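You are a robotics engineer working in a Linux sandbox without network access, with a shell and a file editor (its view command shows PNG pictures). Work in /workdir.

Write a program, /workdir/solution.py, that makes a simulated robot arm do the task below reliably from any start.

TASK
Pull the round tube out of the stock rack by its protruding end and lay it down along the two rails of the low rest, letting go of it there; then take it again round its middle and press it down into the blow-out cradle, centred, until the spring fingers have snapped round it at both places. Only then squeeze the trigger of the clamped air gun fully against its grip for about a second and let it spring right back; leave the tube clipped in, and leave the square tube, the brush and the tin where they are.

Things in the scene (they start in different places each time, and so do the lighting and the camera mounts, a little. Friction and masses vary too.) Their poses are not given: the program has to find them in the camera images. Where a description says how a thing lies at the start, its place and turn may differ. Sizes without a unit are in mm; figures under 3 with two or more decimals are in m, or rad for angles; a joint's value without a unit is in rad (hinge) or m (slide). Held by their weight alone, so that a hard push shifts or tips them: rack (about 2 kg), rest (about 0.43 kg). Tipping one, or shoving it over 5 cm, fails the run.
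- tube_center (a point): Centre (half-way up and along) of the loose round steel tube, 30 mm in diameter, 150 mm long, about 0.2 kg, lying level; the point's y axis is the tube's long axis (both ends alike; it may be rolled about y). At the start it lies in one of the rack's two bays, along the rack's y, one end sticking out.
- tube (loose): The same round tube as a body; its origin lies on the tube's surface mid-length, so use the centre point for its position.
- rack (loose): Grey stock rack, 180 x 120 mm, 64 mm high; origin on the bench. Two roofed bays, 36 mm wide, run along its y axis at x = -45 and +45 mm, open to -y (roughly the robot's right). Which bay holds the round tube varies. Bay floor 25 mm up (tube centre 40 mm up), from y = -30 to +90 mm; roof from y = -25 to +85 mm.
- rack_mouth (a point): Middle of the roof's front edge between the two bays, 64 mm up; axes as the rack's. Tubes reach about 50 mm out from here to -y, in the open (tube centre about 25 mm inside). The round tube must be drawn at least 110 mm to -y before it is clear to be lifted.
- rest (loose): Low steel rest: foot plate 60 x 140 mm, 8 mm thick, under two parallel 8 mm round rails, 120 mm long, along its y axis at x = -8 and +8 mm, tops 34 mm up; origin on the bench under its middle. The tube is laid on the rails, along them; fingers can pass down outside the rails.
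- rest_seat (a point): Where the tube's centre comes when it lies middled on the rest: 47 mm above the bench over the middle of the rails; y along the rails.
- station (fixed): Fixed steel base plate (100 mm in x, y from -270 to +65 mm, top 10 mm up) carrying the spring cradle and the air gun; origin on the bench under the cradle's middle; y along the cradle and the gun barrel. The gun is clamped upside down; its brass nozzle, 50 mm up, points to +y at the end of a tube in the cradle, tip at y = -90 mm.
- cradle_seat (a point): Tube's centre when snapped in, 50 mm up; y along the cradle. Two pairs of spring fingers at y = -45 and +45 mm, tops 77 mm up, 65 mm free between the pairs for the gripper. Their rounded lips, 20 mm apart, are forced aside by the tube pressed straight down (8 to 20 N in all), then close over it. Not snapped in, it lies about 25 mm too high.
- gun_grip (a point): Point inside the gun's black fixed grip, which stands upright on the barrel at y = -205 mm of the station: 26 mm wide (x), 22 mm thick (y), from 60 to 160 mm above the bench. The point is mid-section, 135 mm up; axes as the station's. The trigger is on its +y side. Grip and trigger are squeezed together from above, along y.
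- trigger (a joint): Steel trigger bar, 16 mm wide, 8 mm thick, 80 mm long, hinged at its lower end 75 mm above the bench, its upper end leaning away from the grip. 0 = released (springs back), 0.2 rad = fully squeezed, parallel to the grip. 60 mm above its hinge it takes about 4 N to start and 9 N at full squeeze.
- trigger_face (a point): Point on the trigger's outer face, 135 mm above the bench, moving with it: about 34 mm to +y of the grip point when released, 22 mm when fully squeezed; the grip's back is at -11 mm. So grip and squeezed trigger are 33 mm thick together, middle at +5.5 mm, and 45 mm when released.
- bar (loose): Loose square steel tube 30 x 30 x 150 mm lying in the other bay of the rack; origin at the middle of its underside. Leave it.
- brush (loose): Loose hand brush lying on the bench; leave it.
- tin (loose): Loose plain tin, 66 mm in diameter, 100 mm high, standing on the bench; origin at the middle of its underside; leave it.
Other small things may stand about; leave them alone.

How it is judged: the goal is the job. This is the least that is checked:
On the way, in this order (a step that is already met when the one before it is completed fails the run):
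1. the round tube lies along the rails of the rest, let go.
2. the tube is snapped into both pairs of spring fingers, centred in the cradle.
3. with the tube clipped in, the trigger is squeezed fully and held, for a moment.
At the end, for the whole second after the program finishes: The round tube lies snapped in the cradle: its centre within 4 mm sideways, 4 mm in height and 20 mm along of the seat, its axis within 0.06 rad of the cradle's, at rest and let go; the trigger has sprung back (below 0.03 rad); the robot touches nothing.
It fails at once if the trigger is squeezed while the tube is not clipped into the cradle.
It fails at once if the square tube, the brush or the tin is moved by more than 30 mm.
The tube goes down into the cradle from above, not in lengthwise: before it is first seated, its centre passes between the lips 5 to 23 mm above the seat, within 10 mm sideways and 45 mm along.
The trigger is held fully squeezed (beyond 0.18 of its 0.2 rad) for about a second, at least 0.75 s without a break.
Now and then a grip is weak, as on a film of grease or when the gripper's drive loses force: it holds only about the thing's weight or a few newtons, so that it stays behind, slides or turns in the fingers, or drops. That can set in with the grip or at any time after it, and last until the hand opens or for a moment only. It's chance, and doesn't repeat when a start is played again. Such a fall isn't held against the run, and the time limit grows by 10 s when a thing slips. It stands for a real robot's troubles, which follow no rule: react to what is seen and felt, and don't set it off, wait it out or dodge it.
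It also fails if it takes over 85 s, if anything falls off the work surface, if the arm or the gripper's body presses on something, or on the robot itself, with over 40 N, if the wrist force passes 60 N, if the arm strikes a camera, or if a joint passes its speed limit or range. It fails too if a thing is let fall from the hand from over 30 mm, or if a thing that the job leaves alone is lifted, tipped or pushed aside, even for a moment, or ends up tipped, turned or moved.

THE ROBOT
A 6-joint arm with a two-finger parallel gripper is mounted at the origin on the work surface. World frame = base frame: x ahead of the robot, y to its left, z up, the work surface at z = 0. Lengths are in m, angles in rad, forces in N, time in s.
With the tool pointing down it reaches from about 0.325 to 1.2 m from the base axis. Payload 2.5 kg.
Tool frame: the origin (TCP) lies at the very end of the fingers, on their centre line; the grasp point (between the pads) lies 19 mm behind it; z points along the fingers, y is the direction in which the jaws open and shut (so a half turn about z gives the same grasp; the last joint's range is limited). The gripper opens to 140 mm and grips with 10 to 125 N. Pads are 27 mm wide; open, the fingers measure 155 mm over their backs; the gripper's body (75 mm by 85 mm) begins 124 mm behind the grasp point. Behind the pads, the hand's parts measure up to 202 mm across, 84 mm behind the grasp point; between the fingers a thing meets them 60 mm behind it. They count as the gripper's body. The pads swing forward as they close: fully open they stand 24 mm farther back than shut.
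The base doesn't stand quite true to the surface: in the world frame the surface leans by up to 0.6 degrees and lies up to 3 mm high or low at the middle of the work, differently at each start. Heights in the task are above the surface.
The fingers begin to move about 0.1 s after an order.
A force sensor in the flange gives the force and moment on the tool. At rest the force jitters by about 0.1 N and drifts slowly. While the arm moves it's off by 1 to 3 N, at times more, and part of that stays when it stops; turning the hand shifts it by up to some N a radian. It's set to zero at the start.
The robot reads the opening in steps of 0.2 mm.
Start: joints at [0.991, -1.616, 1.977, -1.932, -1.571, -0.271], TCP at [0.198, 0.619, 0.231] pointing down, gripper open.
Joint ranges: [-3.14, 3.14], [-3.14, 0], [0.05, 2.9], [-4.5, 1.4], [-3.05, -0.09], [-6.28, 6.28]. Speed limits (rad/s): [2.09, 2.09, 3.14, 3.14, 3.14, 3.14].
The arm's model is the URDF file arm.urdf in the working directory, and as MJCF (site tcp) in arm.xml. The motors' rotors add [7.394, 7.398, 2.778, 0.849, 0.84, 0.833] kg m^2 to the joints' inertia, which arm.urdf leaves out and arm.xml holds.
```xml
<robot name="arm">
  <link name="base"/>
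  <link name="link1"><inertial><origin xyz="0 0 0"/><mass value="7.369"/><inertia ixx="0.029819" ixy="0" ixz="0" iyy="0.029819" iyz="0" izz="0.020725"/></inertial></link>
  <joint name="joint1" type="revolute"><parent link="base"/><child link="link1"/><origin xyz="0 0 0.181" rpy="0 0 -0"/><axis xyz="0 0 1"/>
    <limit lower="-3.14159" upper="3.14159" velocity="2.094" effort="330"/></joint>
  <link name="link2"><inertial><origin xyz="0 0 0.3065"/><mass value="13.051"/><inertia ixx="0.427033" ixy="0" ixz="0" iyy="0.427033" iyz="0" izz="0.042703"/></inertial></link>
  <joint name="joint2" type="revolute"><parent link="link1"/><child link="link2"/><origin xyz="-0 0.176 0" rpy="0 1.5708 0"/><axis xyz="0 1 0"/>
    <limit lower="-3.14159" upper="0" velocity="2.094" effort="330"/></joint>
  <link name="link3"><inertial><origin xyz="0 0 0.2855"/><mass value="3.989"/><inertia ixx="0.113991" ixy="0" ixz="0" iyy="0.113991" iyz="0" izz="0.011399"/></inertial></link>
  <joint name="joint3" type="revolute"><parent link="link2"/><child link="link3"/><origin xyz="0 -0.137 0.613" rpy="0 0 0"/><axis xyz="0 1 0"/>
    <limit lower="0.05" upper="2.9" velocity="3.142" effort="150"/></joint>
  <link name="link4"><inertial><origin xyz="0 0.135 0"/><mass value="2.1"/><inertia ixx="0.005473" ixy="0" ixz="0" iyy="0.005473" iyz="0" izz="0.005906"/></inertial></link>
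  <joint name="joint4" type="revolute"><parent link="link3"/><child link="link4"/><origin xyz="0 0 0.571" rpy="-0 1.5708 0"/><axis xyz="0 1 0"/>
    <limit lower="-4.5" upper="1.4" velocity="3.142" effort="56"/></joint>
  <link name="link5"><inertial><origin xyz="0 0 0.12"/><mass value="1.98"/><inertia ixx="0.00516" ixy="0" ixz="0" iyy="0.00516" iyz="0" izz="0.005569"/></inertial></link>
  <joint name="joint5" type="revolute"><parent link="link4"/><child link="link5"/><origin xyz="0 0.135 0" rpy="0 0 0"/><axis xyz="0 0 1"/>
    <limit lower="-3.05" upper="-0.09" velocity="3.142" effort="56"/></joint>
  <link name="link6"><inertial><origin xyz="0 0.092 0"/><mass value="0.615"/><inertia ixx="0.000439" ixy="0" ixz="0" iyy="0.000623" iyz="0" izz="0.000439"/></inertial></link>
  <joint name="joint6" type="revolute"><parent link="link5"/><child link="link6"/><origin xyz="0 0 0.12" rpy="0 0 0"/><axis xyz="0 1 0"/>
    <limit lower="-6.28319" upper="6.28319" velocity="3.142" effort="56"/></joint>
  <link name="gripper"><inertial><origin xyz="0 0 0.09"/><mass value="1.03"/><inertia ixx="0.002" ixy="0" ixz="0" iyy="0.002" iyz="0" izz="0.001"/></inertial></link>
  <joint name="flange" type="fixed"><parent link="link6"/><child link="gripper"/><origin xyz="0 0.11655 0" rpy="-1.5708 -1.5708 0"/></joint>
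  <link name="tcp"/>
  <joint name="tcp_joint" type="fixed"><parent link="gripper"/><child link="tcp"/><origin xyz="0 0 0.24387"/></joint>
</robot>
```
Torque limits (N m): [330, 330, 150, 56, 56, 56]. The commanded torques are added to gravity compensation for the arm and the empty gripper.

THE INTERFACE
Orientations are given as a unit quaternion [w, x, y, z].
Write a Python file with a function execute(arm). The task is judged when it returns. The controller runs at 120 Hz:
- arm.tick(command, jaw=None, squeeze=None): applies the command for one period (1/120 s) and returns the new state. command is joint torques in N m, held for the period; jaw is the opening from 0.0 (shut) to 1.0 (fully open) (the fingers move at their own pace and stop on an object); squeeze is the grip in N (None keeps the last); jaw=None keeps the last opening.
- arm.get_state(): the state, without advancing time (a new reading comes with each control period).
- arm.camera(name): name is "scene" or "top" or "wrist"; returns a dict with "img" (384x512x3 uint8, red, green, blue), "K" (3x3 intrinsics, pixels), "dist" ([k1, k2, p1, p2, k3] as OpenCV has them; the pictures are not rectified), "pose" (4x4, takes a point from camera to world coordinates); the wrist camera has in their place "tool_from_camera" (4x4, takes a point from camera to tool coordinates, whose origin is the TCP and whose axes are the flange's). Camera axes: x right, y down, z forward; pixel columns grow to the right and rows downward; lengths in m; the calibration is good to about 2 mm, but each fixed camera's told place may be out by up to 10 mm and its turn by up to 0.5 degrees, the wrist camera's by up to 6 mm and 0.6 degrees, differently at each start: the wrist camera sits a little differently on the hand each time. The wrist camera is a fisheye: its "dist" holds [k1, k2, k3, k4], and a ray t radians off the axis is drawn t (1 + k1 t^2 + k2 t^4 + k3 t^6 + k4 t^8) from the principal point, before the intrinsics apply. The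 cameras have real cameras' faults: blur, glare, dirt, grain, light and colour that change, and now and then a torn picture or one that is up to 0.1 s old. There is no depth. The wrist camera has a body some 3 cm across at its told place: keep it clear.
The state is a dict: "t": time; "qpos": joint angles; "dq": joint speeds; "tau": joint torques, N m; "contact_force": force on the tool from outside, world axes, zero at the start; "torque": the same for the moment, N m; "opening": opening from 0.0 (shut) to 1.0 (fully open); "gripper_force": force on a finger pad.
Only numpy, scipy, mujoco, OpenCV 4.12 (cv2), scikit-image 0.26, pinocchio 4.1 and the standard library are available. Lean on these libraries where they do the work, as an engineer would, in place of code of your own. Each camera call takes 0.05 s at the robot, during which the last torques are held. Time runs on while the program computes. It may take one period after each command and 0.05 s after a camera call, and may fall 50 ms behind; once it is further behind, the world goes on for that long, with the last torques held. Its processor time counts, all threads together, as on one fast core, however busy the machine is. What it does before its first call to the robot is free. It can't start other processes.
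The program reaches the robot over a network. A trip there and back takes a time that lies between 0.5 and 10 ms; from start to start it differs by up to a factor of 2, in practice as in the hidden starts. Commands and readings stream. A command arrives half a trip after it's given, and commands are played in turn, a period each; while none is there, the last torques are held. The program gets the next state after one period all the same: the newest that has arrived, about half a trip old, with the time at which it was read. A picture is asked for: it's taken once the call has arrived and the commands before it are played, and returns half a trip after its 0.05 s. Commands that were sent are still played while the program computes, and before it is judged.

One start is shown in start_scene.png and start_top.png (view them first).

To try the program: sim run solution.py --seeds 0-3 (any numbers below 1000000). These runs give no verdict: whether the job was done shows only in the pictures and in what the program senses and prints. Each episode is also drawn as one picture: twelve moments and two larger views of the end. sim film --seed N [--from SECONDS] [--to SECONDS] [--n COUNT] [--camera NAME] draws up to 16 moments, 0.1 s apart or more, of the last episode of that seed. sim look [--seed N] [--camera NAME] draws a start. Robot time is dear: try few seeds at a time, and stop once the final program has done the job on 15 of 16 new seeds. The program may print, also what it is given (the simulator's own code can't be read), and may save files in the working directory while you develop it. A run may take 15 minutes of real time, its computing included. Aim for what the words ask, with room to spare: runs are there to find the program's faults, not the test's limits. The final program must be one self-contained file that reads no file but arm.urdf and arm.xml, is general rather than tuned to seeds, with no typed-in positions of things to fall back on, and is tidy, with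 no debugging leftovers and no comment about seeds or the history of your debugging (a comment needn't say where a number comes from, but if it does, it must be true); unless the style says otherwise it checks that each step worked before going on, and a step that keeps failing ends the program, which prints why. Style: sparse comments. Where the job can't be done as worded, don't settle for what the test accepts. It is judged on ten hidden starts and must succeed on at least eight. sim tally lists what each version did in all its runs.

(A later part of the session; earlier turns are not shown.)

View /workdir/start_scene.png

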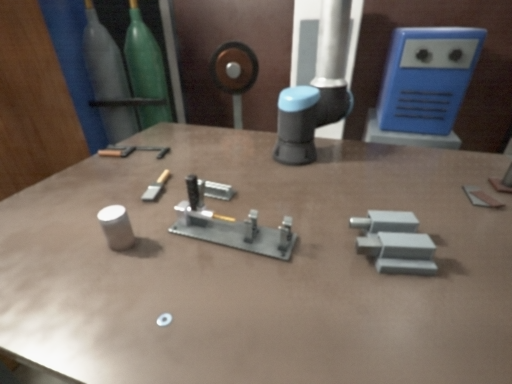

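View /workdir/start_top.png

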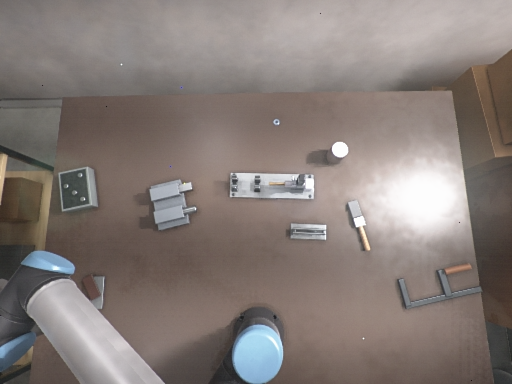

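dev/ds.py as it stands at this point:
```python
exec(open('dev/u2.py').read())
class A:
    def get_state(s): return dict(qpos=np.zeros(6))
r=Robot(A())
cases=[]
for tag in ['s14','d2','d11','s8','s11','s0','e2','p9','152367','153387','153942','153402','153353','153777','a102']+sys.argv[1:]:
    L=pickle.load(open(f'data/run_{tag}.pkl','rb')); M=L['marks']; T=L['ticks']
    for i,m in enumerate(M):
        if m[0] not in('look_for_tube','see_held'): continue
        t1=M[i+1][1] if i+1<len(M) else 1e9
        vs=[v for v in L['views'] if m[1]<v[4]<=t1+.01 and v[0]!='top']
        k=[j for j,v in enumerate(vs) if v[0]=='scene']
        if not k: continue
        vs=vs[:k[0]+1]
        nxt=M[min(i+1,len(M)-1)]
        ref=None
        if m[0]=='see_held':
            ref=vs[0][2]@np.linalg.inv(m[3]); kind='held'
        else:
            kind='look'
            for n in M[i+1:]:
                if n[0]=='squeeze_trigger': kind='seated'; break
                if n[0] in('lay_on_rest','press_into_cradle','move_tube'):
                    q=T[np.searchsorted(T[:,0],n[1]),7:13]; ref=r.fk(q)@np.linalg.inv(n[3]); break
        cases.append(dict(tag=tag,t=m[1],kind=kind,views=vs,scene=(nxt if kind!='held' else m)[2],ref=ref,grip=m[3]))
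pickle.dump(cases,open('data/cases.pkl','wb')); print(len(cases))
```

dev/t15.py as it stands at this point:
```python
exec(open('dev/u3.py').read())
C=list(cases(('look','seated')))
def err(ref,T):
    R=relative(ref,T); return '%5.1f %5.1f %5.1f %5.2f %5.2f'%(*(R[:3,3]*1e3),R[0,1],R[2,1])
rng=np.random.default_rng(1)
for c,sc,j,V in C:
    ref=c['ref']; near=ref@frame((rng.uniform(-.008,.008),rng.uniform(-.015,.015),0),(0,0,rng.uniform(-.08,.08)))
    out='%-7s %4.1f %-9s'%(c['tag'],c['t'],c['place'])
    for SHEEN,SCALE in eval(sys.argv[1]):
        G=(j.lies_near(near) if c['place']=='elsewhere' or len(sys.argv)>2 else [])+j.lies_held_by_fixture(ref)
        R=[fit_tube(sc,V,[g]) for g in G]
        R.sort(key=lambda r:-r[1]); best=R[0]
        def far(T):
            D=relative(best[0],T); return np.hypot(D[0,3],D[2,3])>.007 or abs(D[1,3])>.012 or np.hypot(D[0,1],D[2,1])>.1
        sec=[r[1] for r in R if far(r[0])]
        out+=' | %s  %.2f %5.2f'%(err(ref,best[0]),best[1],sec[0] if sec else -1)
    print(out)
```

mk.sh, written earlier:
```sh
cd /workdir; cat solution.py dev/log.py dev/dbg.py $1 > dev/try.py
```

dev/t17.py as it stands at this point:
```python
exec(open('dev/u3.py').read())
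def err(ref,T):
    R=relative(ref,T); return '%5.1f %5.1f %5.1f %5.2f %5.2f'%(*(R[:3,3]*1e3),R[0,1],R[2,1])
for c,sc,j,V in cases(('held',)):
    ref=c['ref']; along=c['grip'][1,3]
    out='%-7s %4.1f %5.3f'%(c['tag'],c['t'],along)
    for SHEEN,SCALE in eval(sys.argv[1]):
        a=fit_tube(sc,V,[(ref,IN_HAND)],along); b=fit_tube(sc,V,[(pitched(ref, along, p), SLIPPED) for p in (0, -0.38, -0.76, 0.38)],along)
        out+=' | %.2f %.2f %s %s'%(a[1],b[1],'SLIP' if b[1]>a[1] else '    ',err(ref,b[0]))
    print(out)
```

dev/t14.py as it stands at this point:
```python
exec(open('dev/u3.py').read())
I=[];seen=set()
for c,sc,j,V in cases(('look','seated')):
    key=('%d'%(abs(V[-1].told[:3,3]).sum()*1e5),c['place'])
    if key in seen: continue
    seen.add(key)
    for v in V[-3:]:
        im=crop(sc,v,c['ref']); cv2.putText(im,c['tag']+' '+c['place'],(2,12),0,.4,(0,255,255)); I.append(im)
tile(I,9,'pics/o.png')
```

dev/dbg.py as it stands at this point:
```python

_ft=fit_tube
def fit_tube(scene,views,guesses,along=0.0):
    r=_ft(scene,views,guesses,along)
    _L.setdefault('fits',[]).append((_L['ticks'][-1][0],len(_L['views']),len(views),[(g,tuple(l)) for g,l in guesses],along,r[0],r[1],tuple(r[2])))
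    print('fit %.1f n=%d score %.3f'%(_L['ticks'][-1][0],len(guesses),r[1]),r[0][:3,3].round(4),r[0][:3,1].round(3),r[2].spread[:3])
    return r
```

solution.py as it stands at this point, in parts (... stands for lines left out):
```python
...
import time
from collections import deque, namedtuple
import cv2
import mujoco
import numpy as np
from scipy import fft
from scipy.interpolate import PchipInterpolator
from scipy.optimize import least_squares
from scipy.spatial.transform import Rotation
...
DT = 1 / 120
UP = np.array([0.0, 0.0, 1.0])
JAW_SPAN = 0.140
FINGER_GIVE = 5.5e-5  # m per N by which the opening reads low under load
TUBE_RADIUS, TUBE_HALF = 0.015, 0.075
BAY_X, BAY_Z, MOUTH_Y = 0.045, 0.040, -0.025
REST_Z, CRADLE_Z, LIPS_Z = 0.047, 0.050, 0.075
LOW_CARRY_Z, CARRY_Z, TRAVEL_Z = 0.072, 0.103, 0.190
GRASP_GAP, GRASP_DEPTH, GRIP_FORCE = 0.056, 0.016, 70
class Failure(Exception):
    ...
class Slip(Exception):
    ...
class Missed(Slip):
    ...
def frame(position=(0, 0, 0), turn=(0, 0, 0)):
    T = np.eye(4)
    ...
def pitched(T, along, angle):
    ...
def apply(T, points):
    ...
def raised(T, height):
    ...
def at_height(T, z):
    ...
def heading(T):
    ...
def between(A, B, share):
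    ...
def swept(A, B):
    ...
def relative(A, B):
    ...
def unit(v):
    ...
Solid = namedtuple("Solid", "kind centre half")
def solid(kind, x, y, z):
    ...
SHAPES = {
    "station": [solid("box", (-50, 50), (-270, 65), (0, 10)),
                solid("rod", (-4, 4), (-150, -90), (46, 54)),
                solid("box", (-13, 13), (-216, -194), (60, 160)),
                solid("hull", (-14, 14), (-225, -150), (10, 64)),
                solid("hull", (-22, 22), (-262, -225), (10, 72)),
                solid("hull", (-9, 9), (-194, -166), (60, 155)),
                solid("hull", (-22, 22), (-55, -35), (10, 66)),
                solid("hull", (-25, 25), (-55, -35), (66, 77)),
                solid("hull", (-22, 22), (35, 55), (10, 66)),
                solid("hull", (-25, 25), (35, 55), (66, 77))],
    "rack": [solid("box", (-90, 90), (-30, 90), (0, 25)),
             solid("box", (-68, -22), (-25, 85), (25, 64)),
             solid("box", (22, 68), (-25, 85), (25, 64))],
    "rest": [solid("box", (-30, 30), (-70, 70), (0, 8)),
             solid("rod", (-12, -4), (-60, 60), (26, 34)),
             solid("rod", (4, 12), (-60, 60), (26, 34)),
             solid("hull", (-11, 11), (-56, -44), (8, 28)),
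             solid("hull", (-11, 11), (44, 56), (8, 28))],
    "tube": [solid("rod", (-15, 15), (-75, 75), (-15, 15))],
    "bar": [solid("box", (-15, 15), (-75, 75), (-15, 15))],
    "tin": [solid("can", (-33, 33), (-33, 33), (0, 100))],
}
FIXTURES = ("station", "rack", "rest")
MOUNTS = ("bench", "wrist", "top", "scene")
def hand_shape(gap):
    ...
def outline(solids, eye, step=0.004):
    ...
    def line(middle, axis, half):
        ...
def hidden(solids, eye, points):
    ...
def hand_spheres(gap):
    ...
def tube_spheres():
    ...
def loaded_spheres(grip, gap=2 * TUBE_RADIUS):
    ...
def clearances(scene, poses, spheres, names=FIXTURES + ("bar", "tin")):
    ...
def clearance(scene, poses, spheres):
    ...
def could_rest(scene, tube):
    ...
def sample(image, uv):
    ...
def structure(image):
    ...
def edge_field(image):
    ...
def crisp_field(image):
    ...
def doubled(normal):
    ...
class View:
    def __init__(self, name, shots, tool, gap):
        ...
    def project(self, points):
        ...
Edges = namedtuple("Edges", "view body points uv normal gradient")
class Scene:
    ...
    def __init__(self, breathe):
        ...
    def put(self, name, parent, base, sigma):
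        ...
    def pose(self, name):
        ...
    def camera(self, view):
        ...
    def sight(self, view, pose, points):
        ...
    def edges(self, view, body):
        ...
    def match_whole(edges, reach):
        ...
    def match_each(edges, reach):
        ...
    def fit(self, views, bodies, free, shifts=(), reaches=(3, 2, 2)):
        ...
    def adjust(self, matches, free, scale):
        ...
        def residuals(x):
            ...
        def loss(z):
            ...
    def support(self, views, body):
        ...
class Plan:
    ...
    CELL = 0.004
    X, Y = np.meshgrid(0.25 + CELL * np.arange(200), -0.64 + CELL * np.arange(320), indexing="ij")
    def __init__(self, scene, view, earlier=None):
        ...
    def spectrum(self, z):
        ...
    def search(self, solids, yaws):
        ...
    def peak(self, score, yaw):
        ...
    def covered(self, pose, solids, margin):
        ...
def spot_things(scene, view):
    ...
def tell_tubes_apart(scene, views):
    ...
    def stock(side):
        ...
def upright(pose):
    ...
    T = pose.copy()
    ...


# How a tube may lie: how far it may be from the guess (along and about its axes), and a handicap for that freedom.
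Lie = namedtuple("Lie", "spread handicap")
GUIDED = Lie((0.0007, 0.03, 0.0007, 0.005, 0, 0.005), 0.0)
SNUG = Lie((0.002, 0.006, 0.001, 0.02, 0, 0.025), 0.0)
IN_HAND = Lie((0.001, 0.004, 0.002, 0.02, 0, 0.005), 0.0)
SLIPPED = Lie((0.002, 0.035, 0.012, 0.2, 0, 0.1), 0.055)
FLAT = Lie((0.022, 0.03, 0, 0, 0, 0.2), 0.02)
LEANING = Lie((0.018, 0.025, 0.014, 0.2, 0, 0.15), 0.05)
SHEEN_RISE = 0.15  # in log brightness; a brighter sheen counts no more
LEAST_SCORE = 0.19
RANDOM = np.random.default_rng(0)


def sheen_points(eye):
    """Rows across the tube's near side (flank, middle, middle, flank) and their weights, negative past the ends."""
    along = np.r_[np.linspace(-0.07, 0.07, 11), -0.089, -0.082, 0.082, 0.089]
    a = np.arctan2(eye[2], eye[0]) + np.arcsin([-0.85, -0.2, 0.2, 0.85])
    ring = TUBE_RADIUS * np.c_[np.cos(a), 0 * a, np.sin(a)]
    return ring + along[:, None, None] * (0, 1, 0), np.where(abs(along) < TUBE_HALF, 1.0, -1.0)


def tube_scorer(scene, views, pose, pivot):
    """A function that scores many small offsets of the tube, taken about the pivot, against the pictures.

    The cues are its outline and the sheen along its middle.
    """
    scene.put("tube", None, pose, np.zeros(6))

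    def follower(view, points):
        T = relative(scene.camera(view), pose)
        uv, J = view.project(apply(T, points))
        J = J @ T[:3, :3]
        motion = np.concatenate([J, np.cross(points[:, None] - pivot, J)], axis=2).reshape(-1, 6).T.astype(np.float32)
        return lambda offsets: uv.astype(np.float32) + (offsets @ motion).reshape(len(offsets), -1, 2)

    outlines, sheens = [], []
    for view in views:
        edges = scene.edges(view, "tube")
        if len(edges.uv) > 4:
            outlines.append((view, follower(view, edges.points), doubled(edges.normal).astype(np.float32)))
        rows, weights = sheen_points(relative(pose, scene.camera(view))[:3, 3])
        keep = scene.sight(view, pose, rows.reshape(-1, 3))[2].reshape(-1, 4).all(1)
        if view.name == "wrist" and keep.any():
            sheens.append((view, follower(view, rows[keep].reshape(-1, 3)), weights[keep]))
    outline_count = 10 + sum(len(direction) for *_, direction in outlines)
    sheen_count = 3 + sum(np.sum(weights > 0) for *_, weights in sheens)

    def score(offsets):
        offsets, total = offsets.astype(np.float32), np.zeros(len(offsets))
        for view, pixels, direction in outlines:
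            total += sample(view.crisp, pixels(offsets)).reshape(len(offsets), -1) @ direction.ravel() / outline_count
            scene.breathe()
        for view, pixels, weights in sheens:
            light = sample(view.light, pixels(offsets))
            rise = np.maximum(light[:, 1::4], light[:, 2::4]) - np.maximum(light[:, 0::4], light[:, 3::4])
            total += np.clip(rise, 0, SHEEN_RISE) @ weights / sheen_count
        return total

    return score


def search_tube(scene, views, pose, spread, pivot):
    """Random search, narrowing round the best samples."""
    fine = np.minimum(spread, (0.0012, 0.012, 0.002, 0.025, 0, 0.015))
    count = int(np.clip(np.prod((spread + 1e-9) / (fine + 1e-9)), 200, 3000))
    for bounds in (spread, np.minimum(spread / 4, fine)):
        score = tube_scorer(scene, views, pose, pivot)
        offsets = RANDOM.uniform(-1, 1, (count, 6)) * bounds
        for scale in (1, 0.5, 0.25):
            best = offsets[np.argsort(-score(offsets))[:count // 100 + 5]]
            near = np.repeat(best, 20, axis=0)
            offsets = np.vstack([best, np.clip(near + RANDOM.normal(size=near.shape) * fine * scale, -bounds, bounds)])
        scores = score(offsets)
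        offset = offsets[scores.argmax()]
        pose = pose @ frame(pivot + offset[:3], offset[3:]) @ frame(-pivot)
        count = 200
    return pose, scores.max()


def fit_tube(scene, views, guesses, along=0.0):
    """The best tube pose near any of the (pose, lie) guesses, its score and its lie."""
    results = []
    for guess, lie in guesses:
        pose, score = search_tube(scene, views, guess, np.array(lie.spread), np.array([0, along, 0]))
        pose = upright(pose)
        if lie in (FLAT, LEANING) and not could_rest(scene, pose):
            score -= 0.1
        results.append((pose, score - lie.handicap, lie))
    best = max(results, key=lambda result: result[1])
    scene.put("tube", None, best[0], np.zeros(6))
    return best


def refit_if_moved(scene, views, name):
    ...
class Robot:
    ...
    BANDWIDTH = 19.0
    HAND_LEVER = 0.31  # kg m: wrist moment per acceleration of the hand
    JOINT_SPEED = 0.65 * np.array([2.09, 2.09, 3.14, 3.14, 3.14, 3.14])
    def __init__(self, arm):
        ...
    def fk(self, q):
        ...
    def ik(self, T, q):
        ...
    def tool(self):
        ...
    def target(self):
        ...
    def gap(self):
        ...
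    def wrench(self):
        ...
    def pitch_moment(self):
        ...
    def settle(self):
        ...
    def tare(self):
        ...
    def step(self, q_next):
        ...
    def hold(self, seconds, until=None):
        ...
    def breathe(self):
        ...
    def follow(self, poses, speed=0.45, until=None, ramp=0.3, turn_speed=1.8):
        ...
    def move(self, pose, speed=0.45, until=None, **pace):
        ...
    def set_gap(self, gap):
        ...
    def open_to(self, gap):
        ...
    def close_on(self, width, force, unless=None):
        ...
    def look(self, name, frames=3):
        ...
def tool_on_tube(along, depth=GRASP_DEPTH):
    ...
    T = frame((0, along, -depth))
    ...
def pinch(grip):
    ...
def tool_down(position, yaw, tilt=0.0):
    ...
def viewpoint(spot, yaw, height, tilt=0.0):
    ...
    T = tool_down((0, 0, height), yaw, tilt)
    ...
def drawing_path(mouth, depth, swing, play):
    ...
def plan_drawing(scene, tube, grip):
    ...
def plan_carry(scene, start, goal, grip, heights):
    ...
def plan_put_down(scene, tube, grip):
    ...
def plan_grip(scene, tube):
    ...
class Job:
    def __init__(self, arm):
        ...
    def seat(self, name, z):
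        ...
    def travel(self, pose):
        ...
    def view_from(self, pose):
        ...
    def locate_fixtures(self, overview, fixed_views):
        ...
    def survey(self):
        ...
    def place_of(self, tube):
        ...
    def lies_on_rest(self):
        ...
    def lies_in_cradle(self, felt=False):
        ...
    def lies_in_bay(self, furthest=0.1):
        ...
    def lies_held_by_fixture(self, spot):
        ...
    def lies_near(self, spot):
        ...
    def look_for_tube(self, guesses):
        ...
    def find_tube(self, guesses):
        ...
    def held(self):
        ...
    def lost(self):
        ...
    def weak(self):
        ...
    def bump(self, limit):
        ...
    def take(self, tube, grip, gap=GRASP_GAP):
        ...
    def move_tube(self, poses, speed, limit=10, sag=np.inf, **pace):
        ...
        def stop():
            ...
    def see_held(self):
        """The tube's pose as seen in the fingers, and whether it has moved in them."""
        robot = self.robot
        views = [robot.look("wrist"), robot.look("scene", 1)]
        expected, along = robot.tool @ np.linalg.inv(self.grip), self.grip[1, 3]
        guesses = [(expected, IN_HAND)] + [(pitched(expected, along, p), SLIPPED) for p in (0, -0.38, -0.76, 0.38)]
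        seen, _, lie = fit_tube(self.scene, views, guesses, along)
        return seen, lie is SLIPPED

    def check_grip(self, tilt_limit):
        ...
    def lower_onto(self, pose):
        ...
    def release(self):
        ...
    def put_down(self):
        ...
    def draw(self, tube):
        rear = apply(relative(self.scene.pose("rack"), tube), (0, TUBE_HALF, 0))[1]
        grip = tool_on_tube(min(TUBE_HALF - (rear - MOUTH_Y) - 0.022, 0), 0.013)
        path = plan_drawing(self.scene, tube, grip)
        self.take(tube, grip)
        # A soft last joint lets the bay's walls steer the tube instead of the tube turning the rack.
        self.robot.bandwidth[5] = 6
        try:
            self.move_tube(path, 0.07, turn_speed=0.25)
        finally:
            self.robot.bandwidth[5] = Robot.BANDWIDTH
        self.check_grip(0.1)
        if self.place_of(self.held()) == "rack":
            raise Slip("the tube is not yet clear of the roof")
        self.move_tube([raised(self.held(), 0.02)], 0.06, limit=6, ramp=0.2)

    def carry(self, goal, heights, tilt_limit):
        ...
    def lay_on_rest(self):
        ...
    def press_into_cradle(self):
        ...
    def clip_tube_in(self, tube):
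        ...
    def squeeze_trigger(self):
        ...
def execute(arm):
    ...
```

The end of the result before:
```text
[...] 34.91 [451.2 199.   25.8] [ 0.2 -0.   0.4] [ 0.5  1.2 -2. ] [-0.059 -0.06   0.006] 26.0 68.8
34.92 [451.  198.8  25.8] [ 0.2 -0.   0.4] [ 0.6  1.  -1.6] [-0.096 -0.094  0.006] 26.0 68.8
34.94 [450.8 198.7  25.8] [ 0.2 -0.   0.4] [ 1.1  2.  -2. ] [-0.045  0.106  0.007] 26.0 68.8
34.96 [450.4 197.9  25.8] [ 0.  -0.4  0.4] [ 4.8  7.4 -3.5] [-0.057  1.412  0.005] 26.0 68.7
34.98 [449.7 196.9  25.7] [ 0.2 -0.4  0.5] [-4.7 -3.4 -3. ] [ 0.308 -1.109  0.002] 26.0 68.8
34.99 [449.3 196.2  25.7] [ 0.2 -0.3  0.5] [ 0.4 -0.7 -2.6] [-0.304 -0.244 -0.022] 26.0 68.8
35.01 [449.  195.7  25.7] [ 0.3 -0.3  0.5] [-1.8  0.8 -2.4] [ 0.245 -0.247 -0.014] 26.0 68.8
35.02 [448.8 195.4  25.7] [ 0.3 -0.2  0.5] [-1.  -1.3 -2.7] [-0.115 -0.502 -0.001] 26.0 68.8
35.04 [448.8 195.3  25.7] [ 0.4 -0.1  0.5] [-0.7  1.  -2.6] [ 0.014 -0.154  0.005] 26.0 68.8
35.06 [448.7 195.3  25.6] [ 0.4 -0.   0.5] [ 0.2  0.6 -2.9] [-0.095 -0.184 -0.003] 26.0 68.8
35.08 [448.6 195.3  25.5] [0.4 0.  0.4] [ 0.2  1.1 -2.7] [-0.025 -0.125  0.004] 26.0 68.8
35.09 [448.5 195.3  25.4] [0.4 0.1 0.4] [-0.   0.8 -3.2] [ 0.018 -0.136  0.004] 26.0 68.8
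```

```bash
cd /workdir && python - <<'EOF'
s=open('solution.py').read()
def rep(a,b,n=1):
    global s
    assert s.count(a)==n,(a,s.count(a))
    s=s.replace(a,b)
rep('''            self.move_tube(path, 0.07, turn_speed=0.25)
''','''            self.move_tube(path[:1], 0.03, limit=14, turn_speed=0.25, ramp=0.15)
            self.move_tube(path[1:], 0.07, turn_speed=0.25)
''')
open('solution.py','w').write(s)
EOF
cp data/run_156289.pkl data/run_b102.pkl
cp dev/i2.py dev/i3.py; echo "_PLAN={'*':('draw',1,0.95,'drive',3),'152663':('x',0,0,'',0)}" >> dev/i3.py; sh dev/mk.sh dev/i3.py; sim run dev/try.py --seeds 102,14; sim tally | tail -3
```

```text
seed 102: ran (52.0 s, 0.13 s of it while the program computed)
  peaks (forces smoothed over 0.04 s; joint_speed as a share of its limit): {'wrist_N': 19.22, 'joint_speed': 0.62}
  printed:
    inject ('draw', 1, 0.95, 'drive', 3)
    fault at 16.2417
    16.4 s: the grip gave way; trying again
    fit 19.5 n=8 score 0.237 [0.4516 0.2017 0.0343] [0.476 0.873 0.107] (0.002, 0.006, 0.001)
    fit 24.6 n=5 score 0.180 [0.4241 0.1516 0.0347] [0.485 0.874 0.031] (0.001, 0.004, 0.002)
    fit 26.1 n=5 score 0.205 [0.4244 0.1518 0.0707] [ 0.484  0.875 -0.019] (0.001, 0.004, 0.002)
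    fit 28.1 n=5 score 0.312 [ 0.4757 -0.1109  0.0657] [-0.034  0.999  0.027] (0.001, 0.004, 0.002)
    fit 32.2 n=1 score 0.343 [ 0.4755 -0.1094  0.0429] [-0.037  0.999  0.01 ] (0.0007, 0.03, 0.0007)
    fit 36.4 n=5 score 0.314 [ 0.4748 -0.1099  0.0986] [-0.034  0.999  0.018] (0.001, 0.004, 0.002)
    fit 38.8 n=5 score 0.269 [0.7001 0.1563 0.1   ] [ 0.032  0.999 -0.001] (0.001, 0.004, 0.002)
    fit 44.6 n=4 score 0.357 [0.7003 0.1572 0.0474] [0.036 0.999 0.006] (0.0007, 0.03, 0.0007)
    Done: the tube is clipped in and blown out.
    log 156289
seed 14: ran (48.68 s, 0.35 s of it while the program computed)
  peaks (forces smoothed over 0.04 s; joint_speed as a share of its limit): {'wrist_N': 19.38, 'joint_speed': 0.6}
  printed:
    inject ('x', 0, 0, '', 0)
    fit 20.5 n=5 score 0.319 [0.5973 0.1414 0.0437] [-0.701  0.713 -0.014] (0.002, 0.035, 0.012)
    fit 22.3 n=5 score 0.362 [0.5988 0.1399 0.1038] [-0.702  0.712 -0.017] (0.001, 0.004, 0.002)
    fit 24.8 n=5 score 0.360 [ 0.4066 -0.1595  0.0969] [-0.117  0.993  0.035] (0.002, 0.035, 0.012)
    fit 30.0 n=1 score 0.406 [ 0.4041 -0.1455  0.0478] [-0.11   0.994 -0.006] (0.0007, 0.03, 0.0007)
    fit 34.2 n=5 score 0.326 [ 0.4043 -0.1471  0.1002] [-0.113  0.994  0.016] (0.001, 0.004, 0.002)
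    fit 36.0 n=5 score 0.268 [0.5702 0.0208 0.1003] [0.1   0.995 0.02 ] (0.001, 0.004, 0.002)
    fit 41.3 n=4 score 0.396 [0.57   0.021  0.0499] [ 0.101  0.995 -0.005] (0.0007, 0.03, 0.0007)
    Done: the tube is clipped in and blown out.
    log 152663
seed 14 drawn, picture: /workdir/pics/film_40_14.png
seed 102 drawn, picture: /workdir/pics/film_40_102.png
2 run
version 18, dev/try.py: 1 runs, on seeds 102; peak wrist force 6 N, highest fall 2 mm, largest shift of a thing to be left alone 0 mm
version 19, dev/try.py: 2 runs, on seeds 14,102; peak wrist force 19 N, highest fall 1 mm, largest shift of a thing to be left alone 0 mm
The program as it stands hasn't run.
```

```bash
cd /workdir && cp data/run_156289.pkl data/run_c102.pkl; cp data/run_152663.pkl data/run_c14.pkl; python dev/ds.py b102 c102 c14; cat > dev/t17.py <<'EOF'
exec(open('dev/u3.py').read())
def err(ref,T):
    R=relative(ref,T); return '%5.1f %5.1f %5.1f %5.2f %5.2f'%(*(R[:3,3]*1e3),R[0,1],R[2,1])
I=[]
for c,sc,j,V in cases(('held',)):
    if c['tag'] not in('c102','c14'): continue
    ref=c['ref']; along=c['grip'][1,3]
    out='%-7s %4.1f %5.3f'%(c['tag'],c['t'],along)
    for SHEEN_RISE in (0,.15):
        a=fit_tube(sc,V,[(ref,IN_HAND)],along); b=fit_tube(sc,V,[(pitched(ref, along, p), SLIPPED) for p in (0, -0.38, -0.76, 0.38)],along)
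        out+=' | %.2f %.2f %s %s'%(a[1],b[1],'SLIP' if b[1]>a[1] else '    ',err(ref,b[0]))
    print(out)
    for v in V: I.append(np.hstack([crop(sc,v,ref,False,240,3),crop(sc,v,ref,True,240,3)]))
tile(I,4,'pics/o.png')
EOF
python dev/t17.py
```

View /workdir/pics/o.png

```text
164
c102    24.1 0.000 | 0.09 0.09 SLIP  -1.6   1.8 -13.8 -0.01 -0.56 | 0.18 0.16       -0.4  -1.2 -13.3  0.10 -0.45
c102    25.6 0.000 | 0.11 0.13 SLIP  -0.5  12.8  12.6  0.01  0.03 | 0.19 0.20 SLIP  -1.4  13.0  11.2  0.03  0.04
c102    27.6 0.000 | 0.23 0.17       -1.1  -2.2  -5.8  0.03  0.01 | 0.31 0.26       -0.1  -2.2  -4.1  0.00  0.02
c102    35.9 0.000 | 0.23 0.17       -1.1  -1.3  -2.2  0.01  0.02 | 0.31 0.25        0.1  -1.1  -1.1 -0.01  0.01
c102    38.2 0.000 | 0.19 0.12        0.3  -2.4   0.0 -0.02 -0.02 | 0.27 0.21       -0.7  -2.1  -0.2  0.00 -0.01
c14     19.9 -0.049 | 0.22 0.19        4.7  -2.4 -34.4  0.05 -0.45 | 0.31 0.33 SLIP  -1.6  19.8 -51.3 -0.02 -0.52
c14     21.8 -0.061 | 0.27 0.19        0.1 -12.5  -0.6 -0.00 -0.02 | 0.36 0.30        0.2 -13.6   0.7 -0.01 -0.02
c14     24.3 -0.061 | 0.25 0.26 SLIP   0.5 -13.1  -6.8 -0.00  0.06 | 0.35 0.36 SLIP   0.6 -13.4  -6.3 -0.00  0.04
c14     33.6 0.000 | 0.24 0.22        0.5  -2.3  -5.7  0.00 -0.01 | 0.33 0.30        1.5  -1.9  -4.8 -0.03 -0.02
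c14     35.5 0.000 | 0.18 0.17        0.7  -2.2  -6.4  0.00 -0.02 | 0.27 0.23        1.9  -1.9  -5.6 -0.03 -0.04
```

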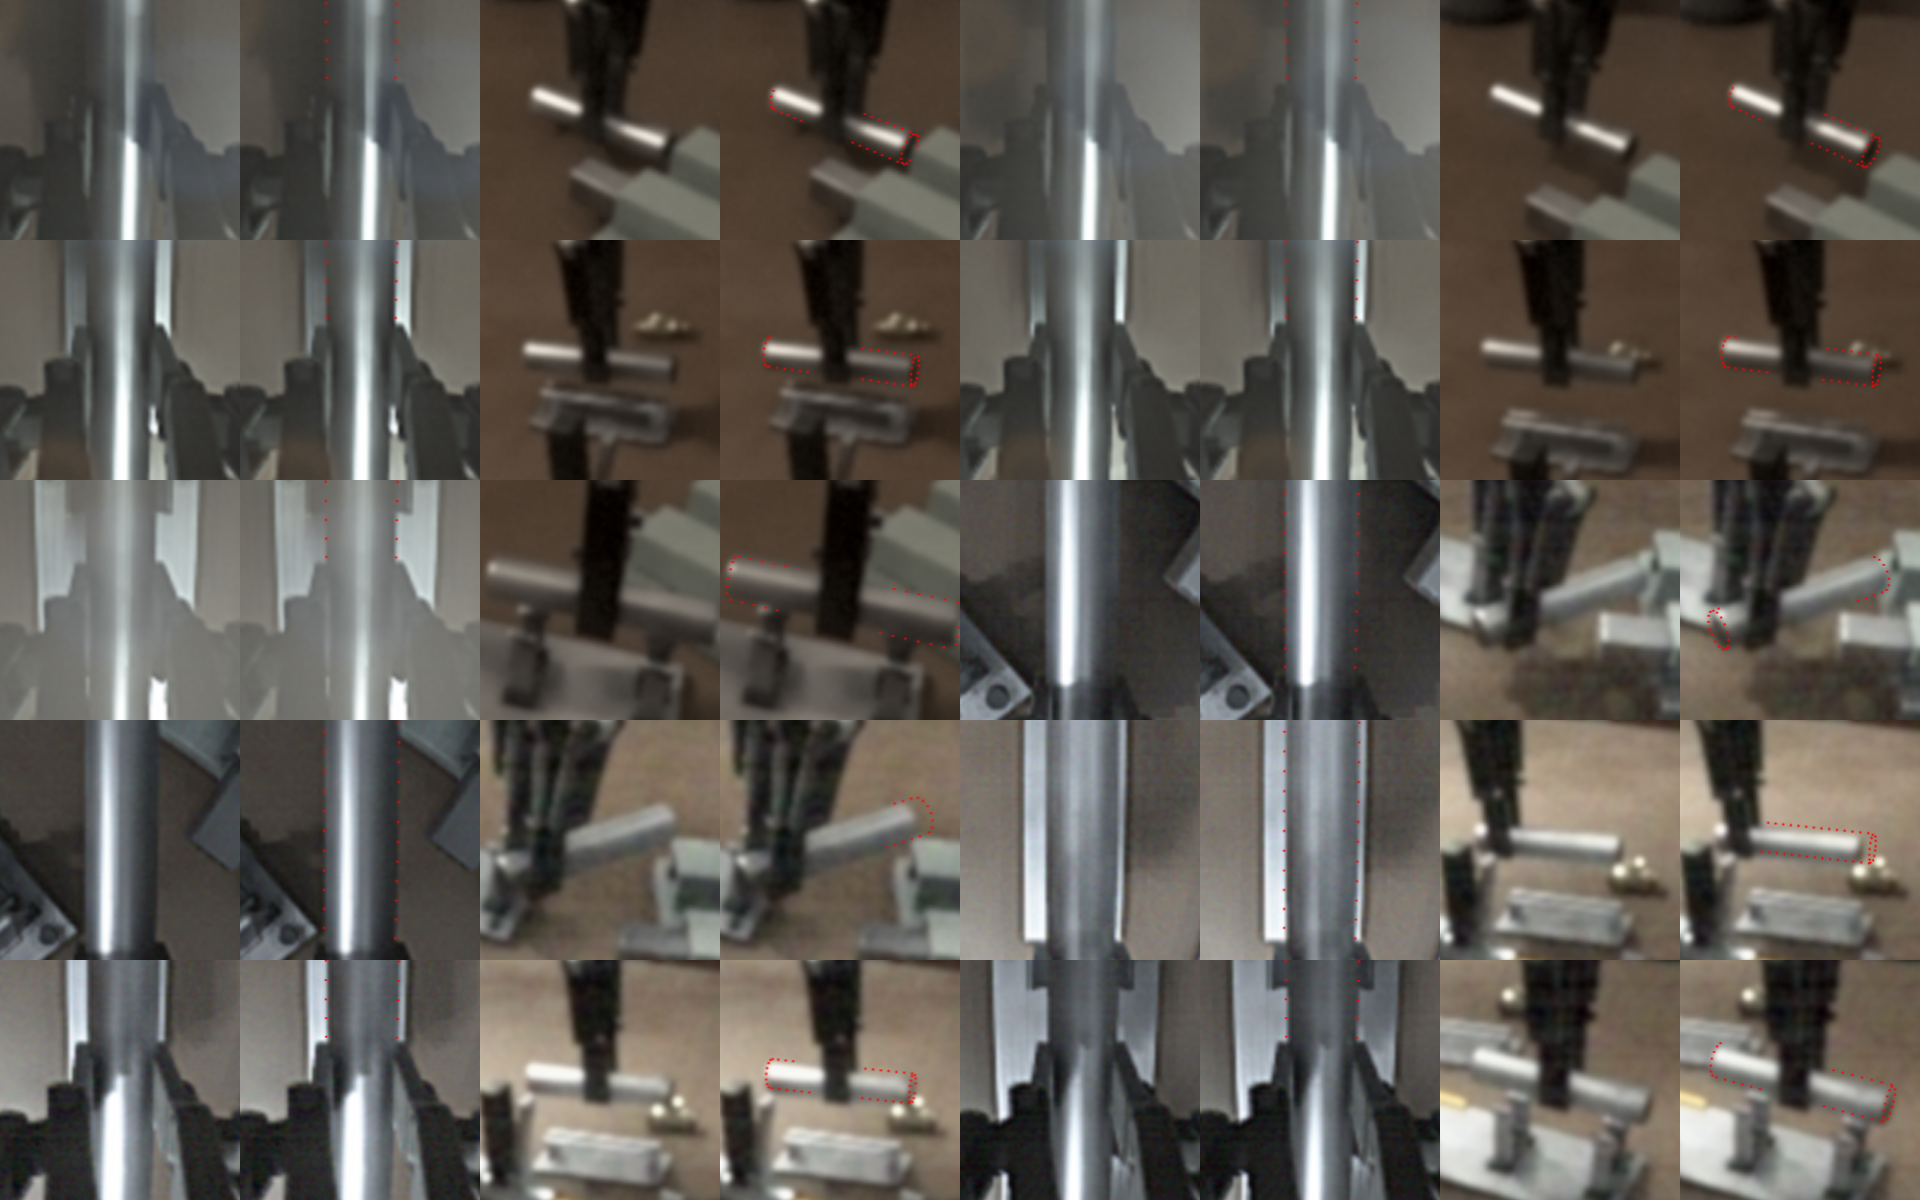

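```bash
cd /workdir && python - <<'EOF'
s=open('solution.py').read()
def rep(a,b,n=1):
    global s
    assert s.count(a)==n,(a,s.count(a))
    s=s.replace(a,b)
rep("SHEEN_RISE = 0.15  # in log brightness; a brighter sheen counts no more\n","")
rep("def tube_scorer(scene, views, pose, pivot):","def tube_scorer(scene, views, pose, pivot, sheen):")
rep("    The cues are its outline and the sheen along its middle.\n","    The cues are its outline and the sheen along its middle, counted up to a rise of `sheen` in log brightness.\n")
rep("np.clip(rise, 0, SHEEN_RISE)","np.clip(rise, 0, sheen)")
rep("def search_tube(scene, views, pose, spread, pivot):","def search_tube(scene, views, pose, spread, pivot, sheen):")
rep("tube_scorer(scene, views, pose, pivot)\n","tube_scorer(scene, views, pose, pivot, sheen)\n")
rep("def fit_tube(scene, views, guesses, along=0.0):","def fit_tube(scene, views, guesses, along=0.0, sheen=0.15):")
rep("np.array([0, along, 0]))","np.array([0, along, 0]), sheen)")
rep("(0.002, 0.035, 0.012, 0.2, 0, 0.1), 0.055)","(0.002, 0.035, 0.012, 0.2, 0, 0.1), 0.065)")
rep('''        seen, _, lie = fit_tube(self.scene, views, guesses, along)
        return seen, lie is SLIPPED
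''','''        seen, score, lie = fit_tube(self.scene, views, guesses, along, sheen=0)
        moved = lie is SLIPPED and score > 0.135
        return seen if moved else expected, moved
''')
rep('''        rows, weights = sheen_points(relative(pose, scene.camera(view))[:3, 3])
        keep = scene.sight(view, pose, rows.reshape(-1, 3))[2].reshape(-1, 4).all(1)
        if view.name == "wrist" and keep.any():
            sheens.append((view, follower(view, rows[keep].reshape(-1, 3)), weights[keep]))
''','''        if sheen and view.name == "wrist":
            rows, weights = sheen_points(relative(pose, scene.camera(view))[:3, 3])
            keep = scene.sight(view, pose, rows.reshape(-1, 3))[2].reshape(-1, 4).all(1)
            if keep.any():
                sheens.append((view, follower(view, rows[keep].reshape(-1, 3)), weights[keep]))
''')
open('solution.py','w').write(s)
d=open('dev/dbg.py').read().replace("along=0.0):","along=0.0,sheen=.15):").replace("guesses,along)\n","guesses,along,sheen)\n",1)
open('dev/dbg.py','w').write(d)
EOF
cat > dev/t17.py <<'EOF'
exec(open('dev/u3.py').read())
def err(ref,T):
    R=relative(ref,T); return '%5.1f %5.1f %5.1f %5.2f %5.2f'%(*(R[:3,3]*1e3),R[0,1],R[2,1])
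for c,sc,j,V in cases(('held',)):
    ref=c['ref']; along=c['grip'][1,3]
    a=fit_tube(sc,V,[(ref,IN_HAND)],along,0); b=fit_tube(sc,V,[(pitched(ref, along, p), SLIPPED) for p in (0, -0.38, -0.76, 0.38)],along,0)
    if b[1]>a[1]-.025: print('%-7s %4.1f %5.3f'%(c['tag'],c['t'],along),' | %.2f %.2f %s %s'%(a[1],b[1],'SLIP' if b[1]>max(a[1],.135) else '    ',err(ref,b[0])))
EOF
OMP_NUM_THREADS=1 python dev/t17.py; sed -i 's/for SHEEN,SCALE in eval(sys.argv\[1\])/for _ in [0]/' dev/t15.py; OMP_NUM_THREADS=1 python dev/t15.py x | grep -E "102|c14|elsewhere"
```

```text
s14     19.5 -0.049  | 0.19 0.16        4.7  12.9 -35.3  0.04 -0.38
d2      20.7 -0.049  | 0.04 0.16 SLIP   4.3  -2.8 -30.2  0.05 -0.35
d2      36.7 0.000  | 0.10 0.19 SLIP   0.3  -1.3   8.0 -0.10 -0.06
d2      37.6 0.000  | 0.10 0.19 SLIP   0.2  -1.9  13.6 -0.09 -0.18
d2      48.3 0.000  | 0.13 0.16 SLIP  -0.0  10.2  -1.7  0.01  0.01
d2      49.2 0.000  | 0.13 0.15 SLIP   0.4   9.7  -0.7 -0.00 -0.01
d11     31.3 0.000  | 0.09 0.23 SLIP   0.7   1.3 -10.5  0.07 -0.04
s11     19.0 -0.046  | 0.11 0.09        1.4  11.8  -8.3  0.00 -0.03
e2      20.5 -0.049  | 0.05 0.19 SLIP   2.1   8.2 -74.2  0.08 -0.70
p9      20.3 -0.048  | 0.11 0.20 SLIP  -0.3  -7.3 -31.8 -0.01 -0.40
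p9      21.1 -0.048  | 0.11 0.20 SLIP  -0.1  -7.1 -31.9 -0.01 -0.40
p9      37.6 0.000  | 0.15 0.19 SLIP   0.5   0.6 -10.1 -0.01 -0.02
152367  17.6 -0.046  | 0.13 0.18 SLIP  -0.0  -0.7 -12.4 -0.00 -0.20
152367  18.3 -0.046  | 0.12 0.18 SLIP   0.1  -0.6 -12.7 -0.00 -0.17
153387  19.7 -0.048  | 0.11 0.18 SLIP  -0.4  -6.3 -32.0 -0.01 -0.43
153387  20.5 -0.048  | 0.12 0.19 SLIP  -0.3  -7.9 -31.6 -0.01 -0.42
153353  17.8 -0.049  | 0.13 0.11       -0.9  13.9  11.7 -0.01  0.00
153777  17.6 -0.048  | 0.18 0.20 SLIP   0.7  -2.5 -17.3 -0.01 -0.12
153777  18.3 -0.048  | 0.18 0.20 SLIP  -0.6  -5.2  -0.3  0.01 -0.19
c102    24.1 0.000  | 0.09 0.09       -1.0  15.6  12.3  0.05  0.05
c14     24.3 -0.061  | 0.25 0.25        0.4 -13.5  -6.5 -0.00  0.05
d2      25.0 elsewhere |  10.2  -1.1  10.0 -0.05 -0.07  0.42  0.21
d2      41.6 elsewhere |  -5.5  10.0   0.0 -0.10  0.00  0.41  0.18
d2      52.5 elsewhere |  -0.6   0.1   0.0 -0.01  0.00  0.37 -1.00
d11     36.2 elsewhere |   0.1  -0.2   0.0  0.00  0.00  0.43 -1.00
e2      24.4 elsewhere |  -0.0  -0.2   0.0 -0.00  0.00  0.41  0.19
p9      22.9 elsewhere |  -4.9   0.9  -7.6  0.01 -0.02  0.25  0.09
p9      28.9 elsewhere |  -5.0   0.7  -7.6  0.02 -0.02  0.25  0.09
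152367  20.6 elsewhere |  -0.3  -0.0   0.0  0.00  0.00  0.37  0.21
153387  24.1 elsewhere |  -2.2  -0.1   0.0  0.01 -0.00  0.25  0.09
153942  37.3 elsewhere |  -0.2   0.3   0.0 -0.00  0.01  0.32  0.23
153402  33.6 elsewhere |   0.2  -0.0  -0.0 -0.00  0.00  0.42  0.18
153777  21.8 elsewhere |   0.4   0.2   0.0 -0.00 -0.00  0.37  0.14
a102    16.9 rack      |   2.5 -53.0  -7.3  0.03  0.07  0.20  0.20
a102    21.0 rack      |   0.2 -12.6  -2.3  0.01  0.06  0.21  0.20
a102    28.0 rack      |   0.6 -12.6  -2.3  0.02  0.06  0.21  0.20
b102    16.7 rack      |  -0.1   0.1   0.3 -0.00  0.02  0.21  0.19
b102    22.8 rack      |   0.0   0.1   0.3 -0.01  0.02  0.23  0.21
b102    29.3 rack      |   0.3  -4.3  -4.7 -0.00  0.11  0.23  0.22
b102    35.8 rack      |   1.0  -5.4  -4.7 -0.00  0.07  0.24  0.22
b102    42.6 rack      |   0.6  -6.5  -6.2 -0.01  0.12  0.21  0.20
b102    49.2 rack      |   0.0  -1.5  -1.2 -0.01  0.07  0.23  0.18
b102    55.9 rack      |   0.1   0.9  -0.4  0.00 -0.01  0.21  0.13
b102    62.9 rack      |  -0.5 -51.2  -8.0  0.02  0.12  0.22  0.17
c102    17.2 rack      |   1.1  -7.1  -2.2  0.00  0.08  0.22  0.21
c102    30.0 rest      |   0.0  -0.1   0.0  0.00 -0.01  0.34 -1.00
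c102    42.2 cradle    |  -0.2  -0.8  -0.8  0.00  0.01  0.32  0.23
c14     28.0 rest      |  -0.0   0.0   0.0  0.00  0.00  0.41 -1.00
c14     38.9 cradle    |   0.4  -0.2  -0.4 -0.00 -0.00  0.37  0.24
```

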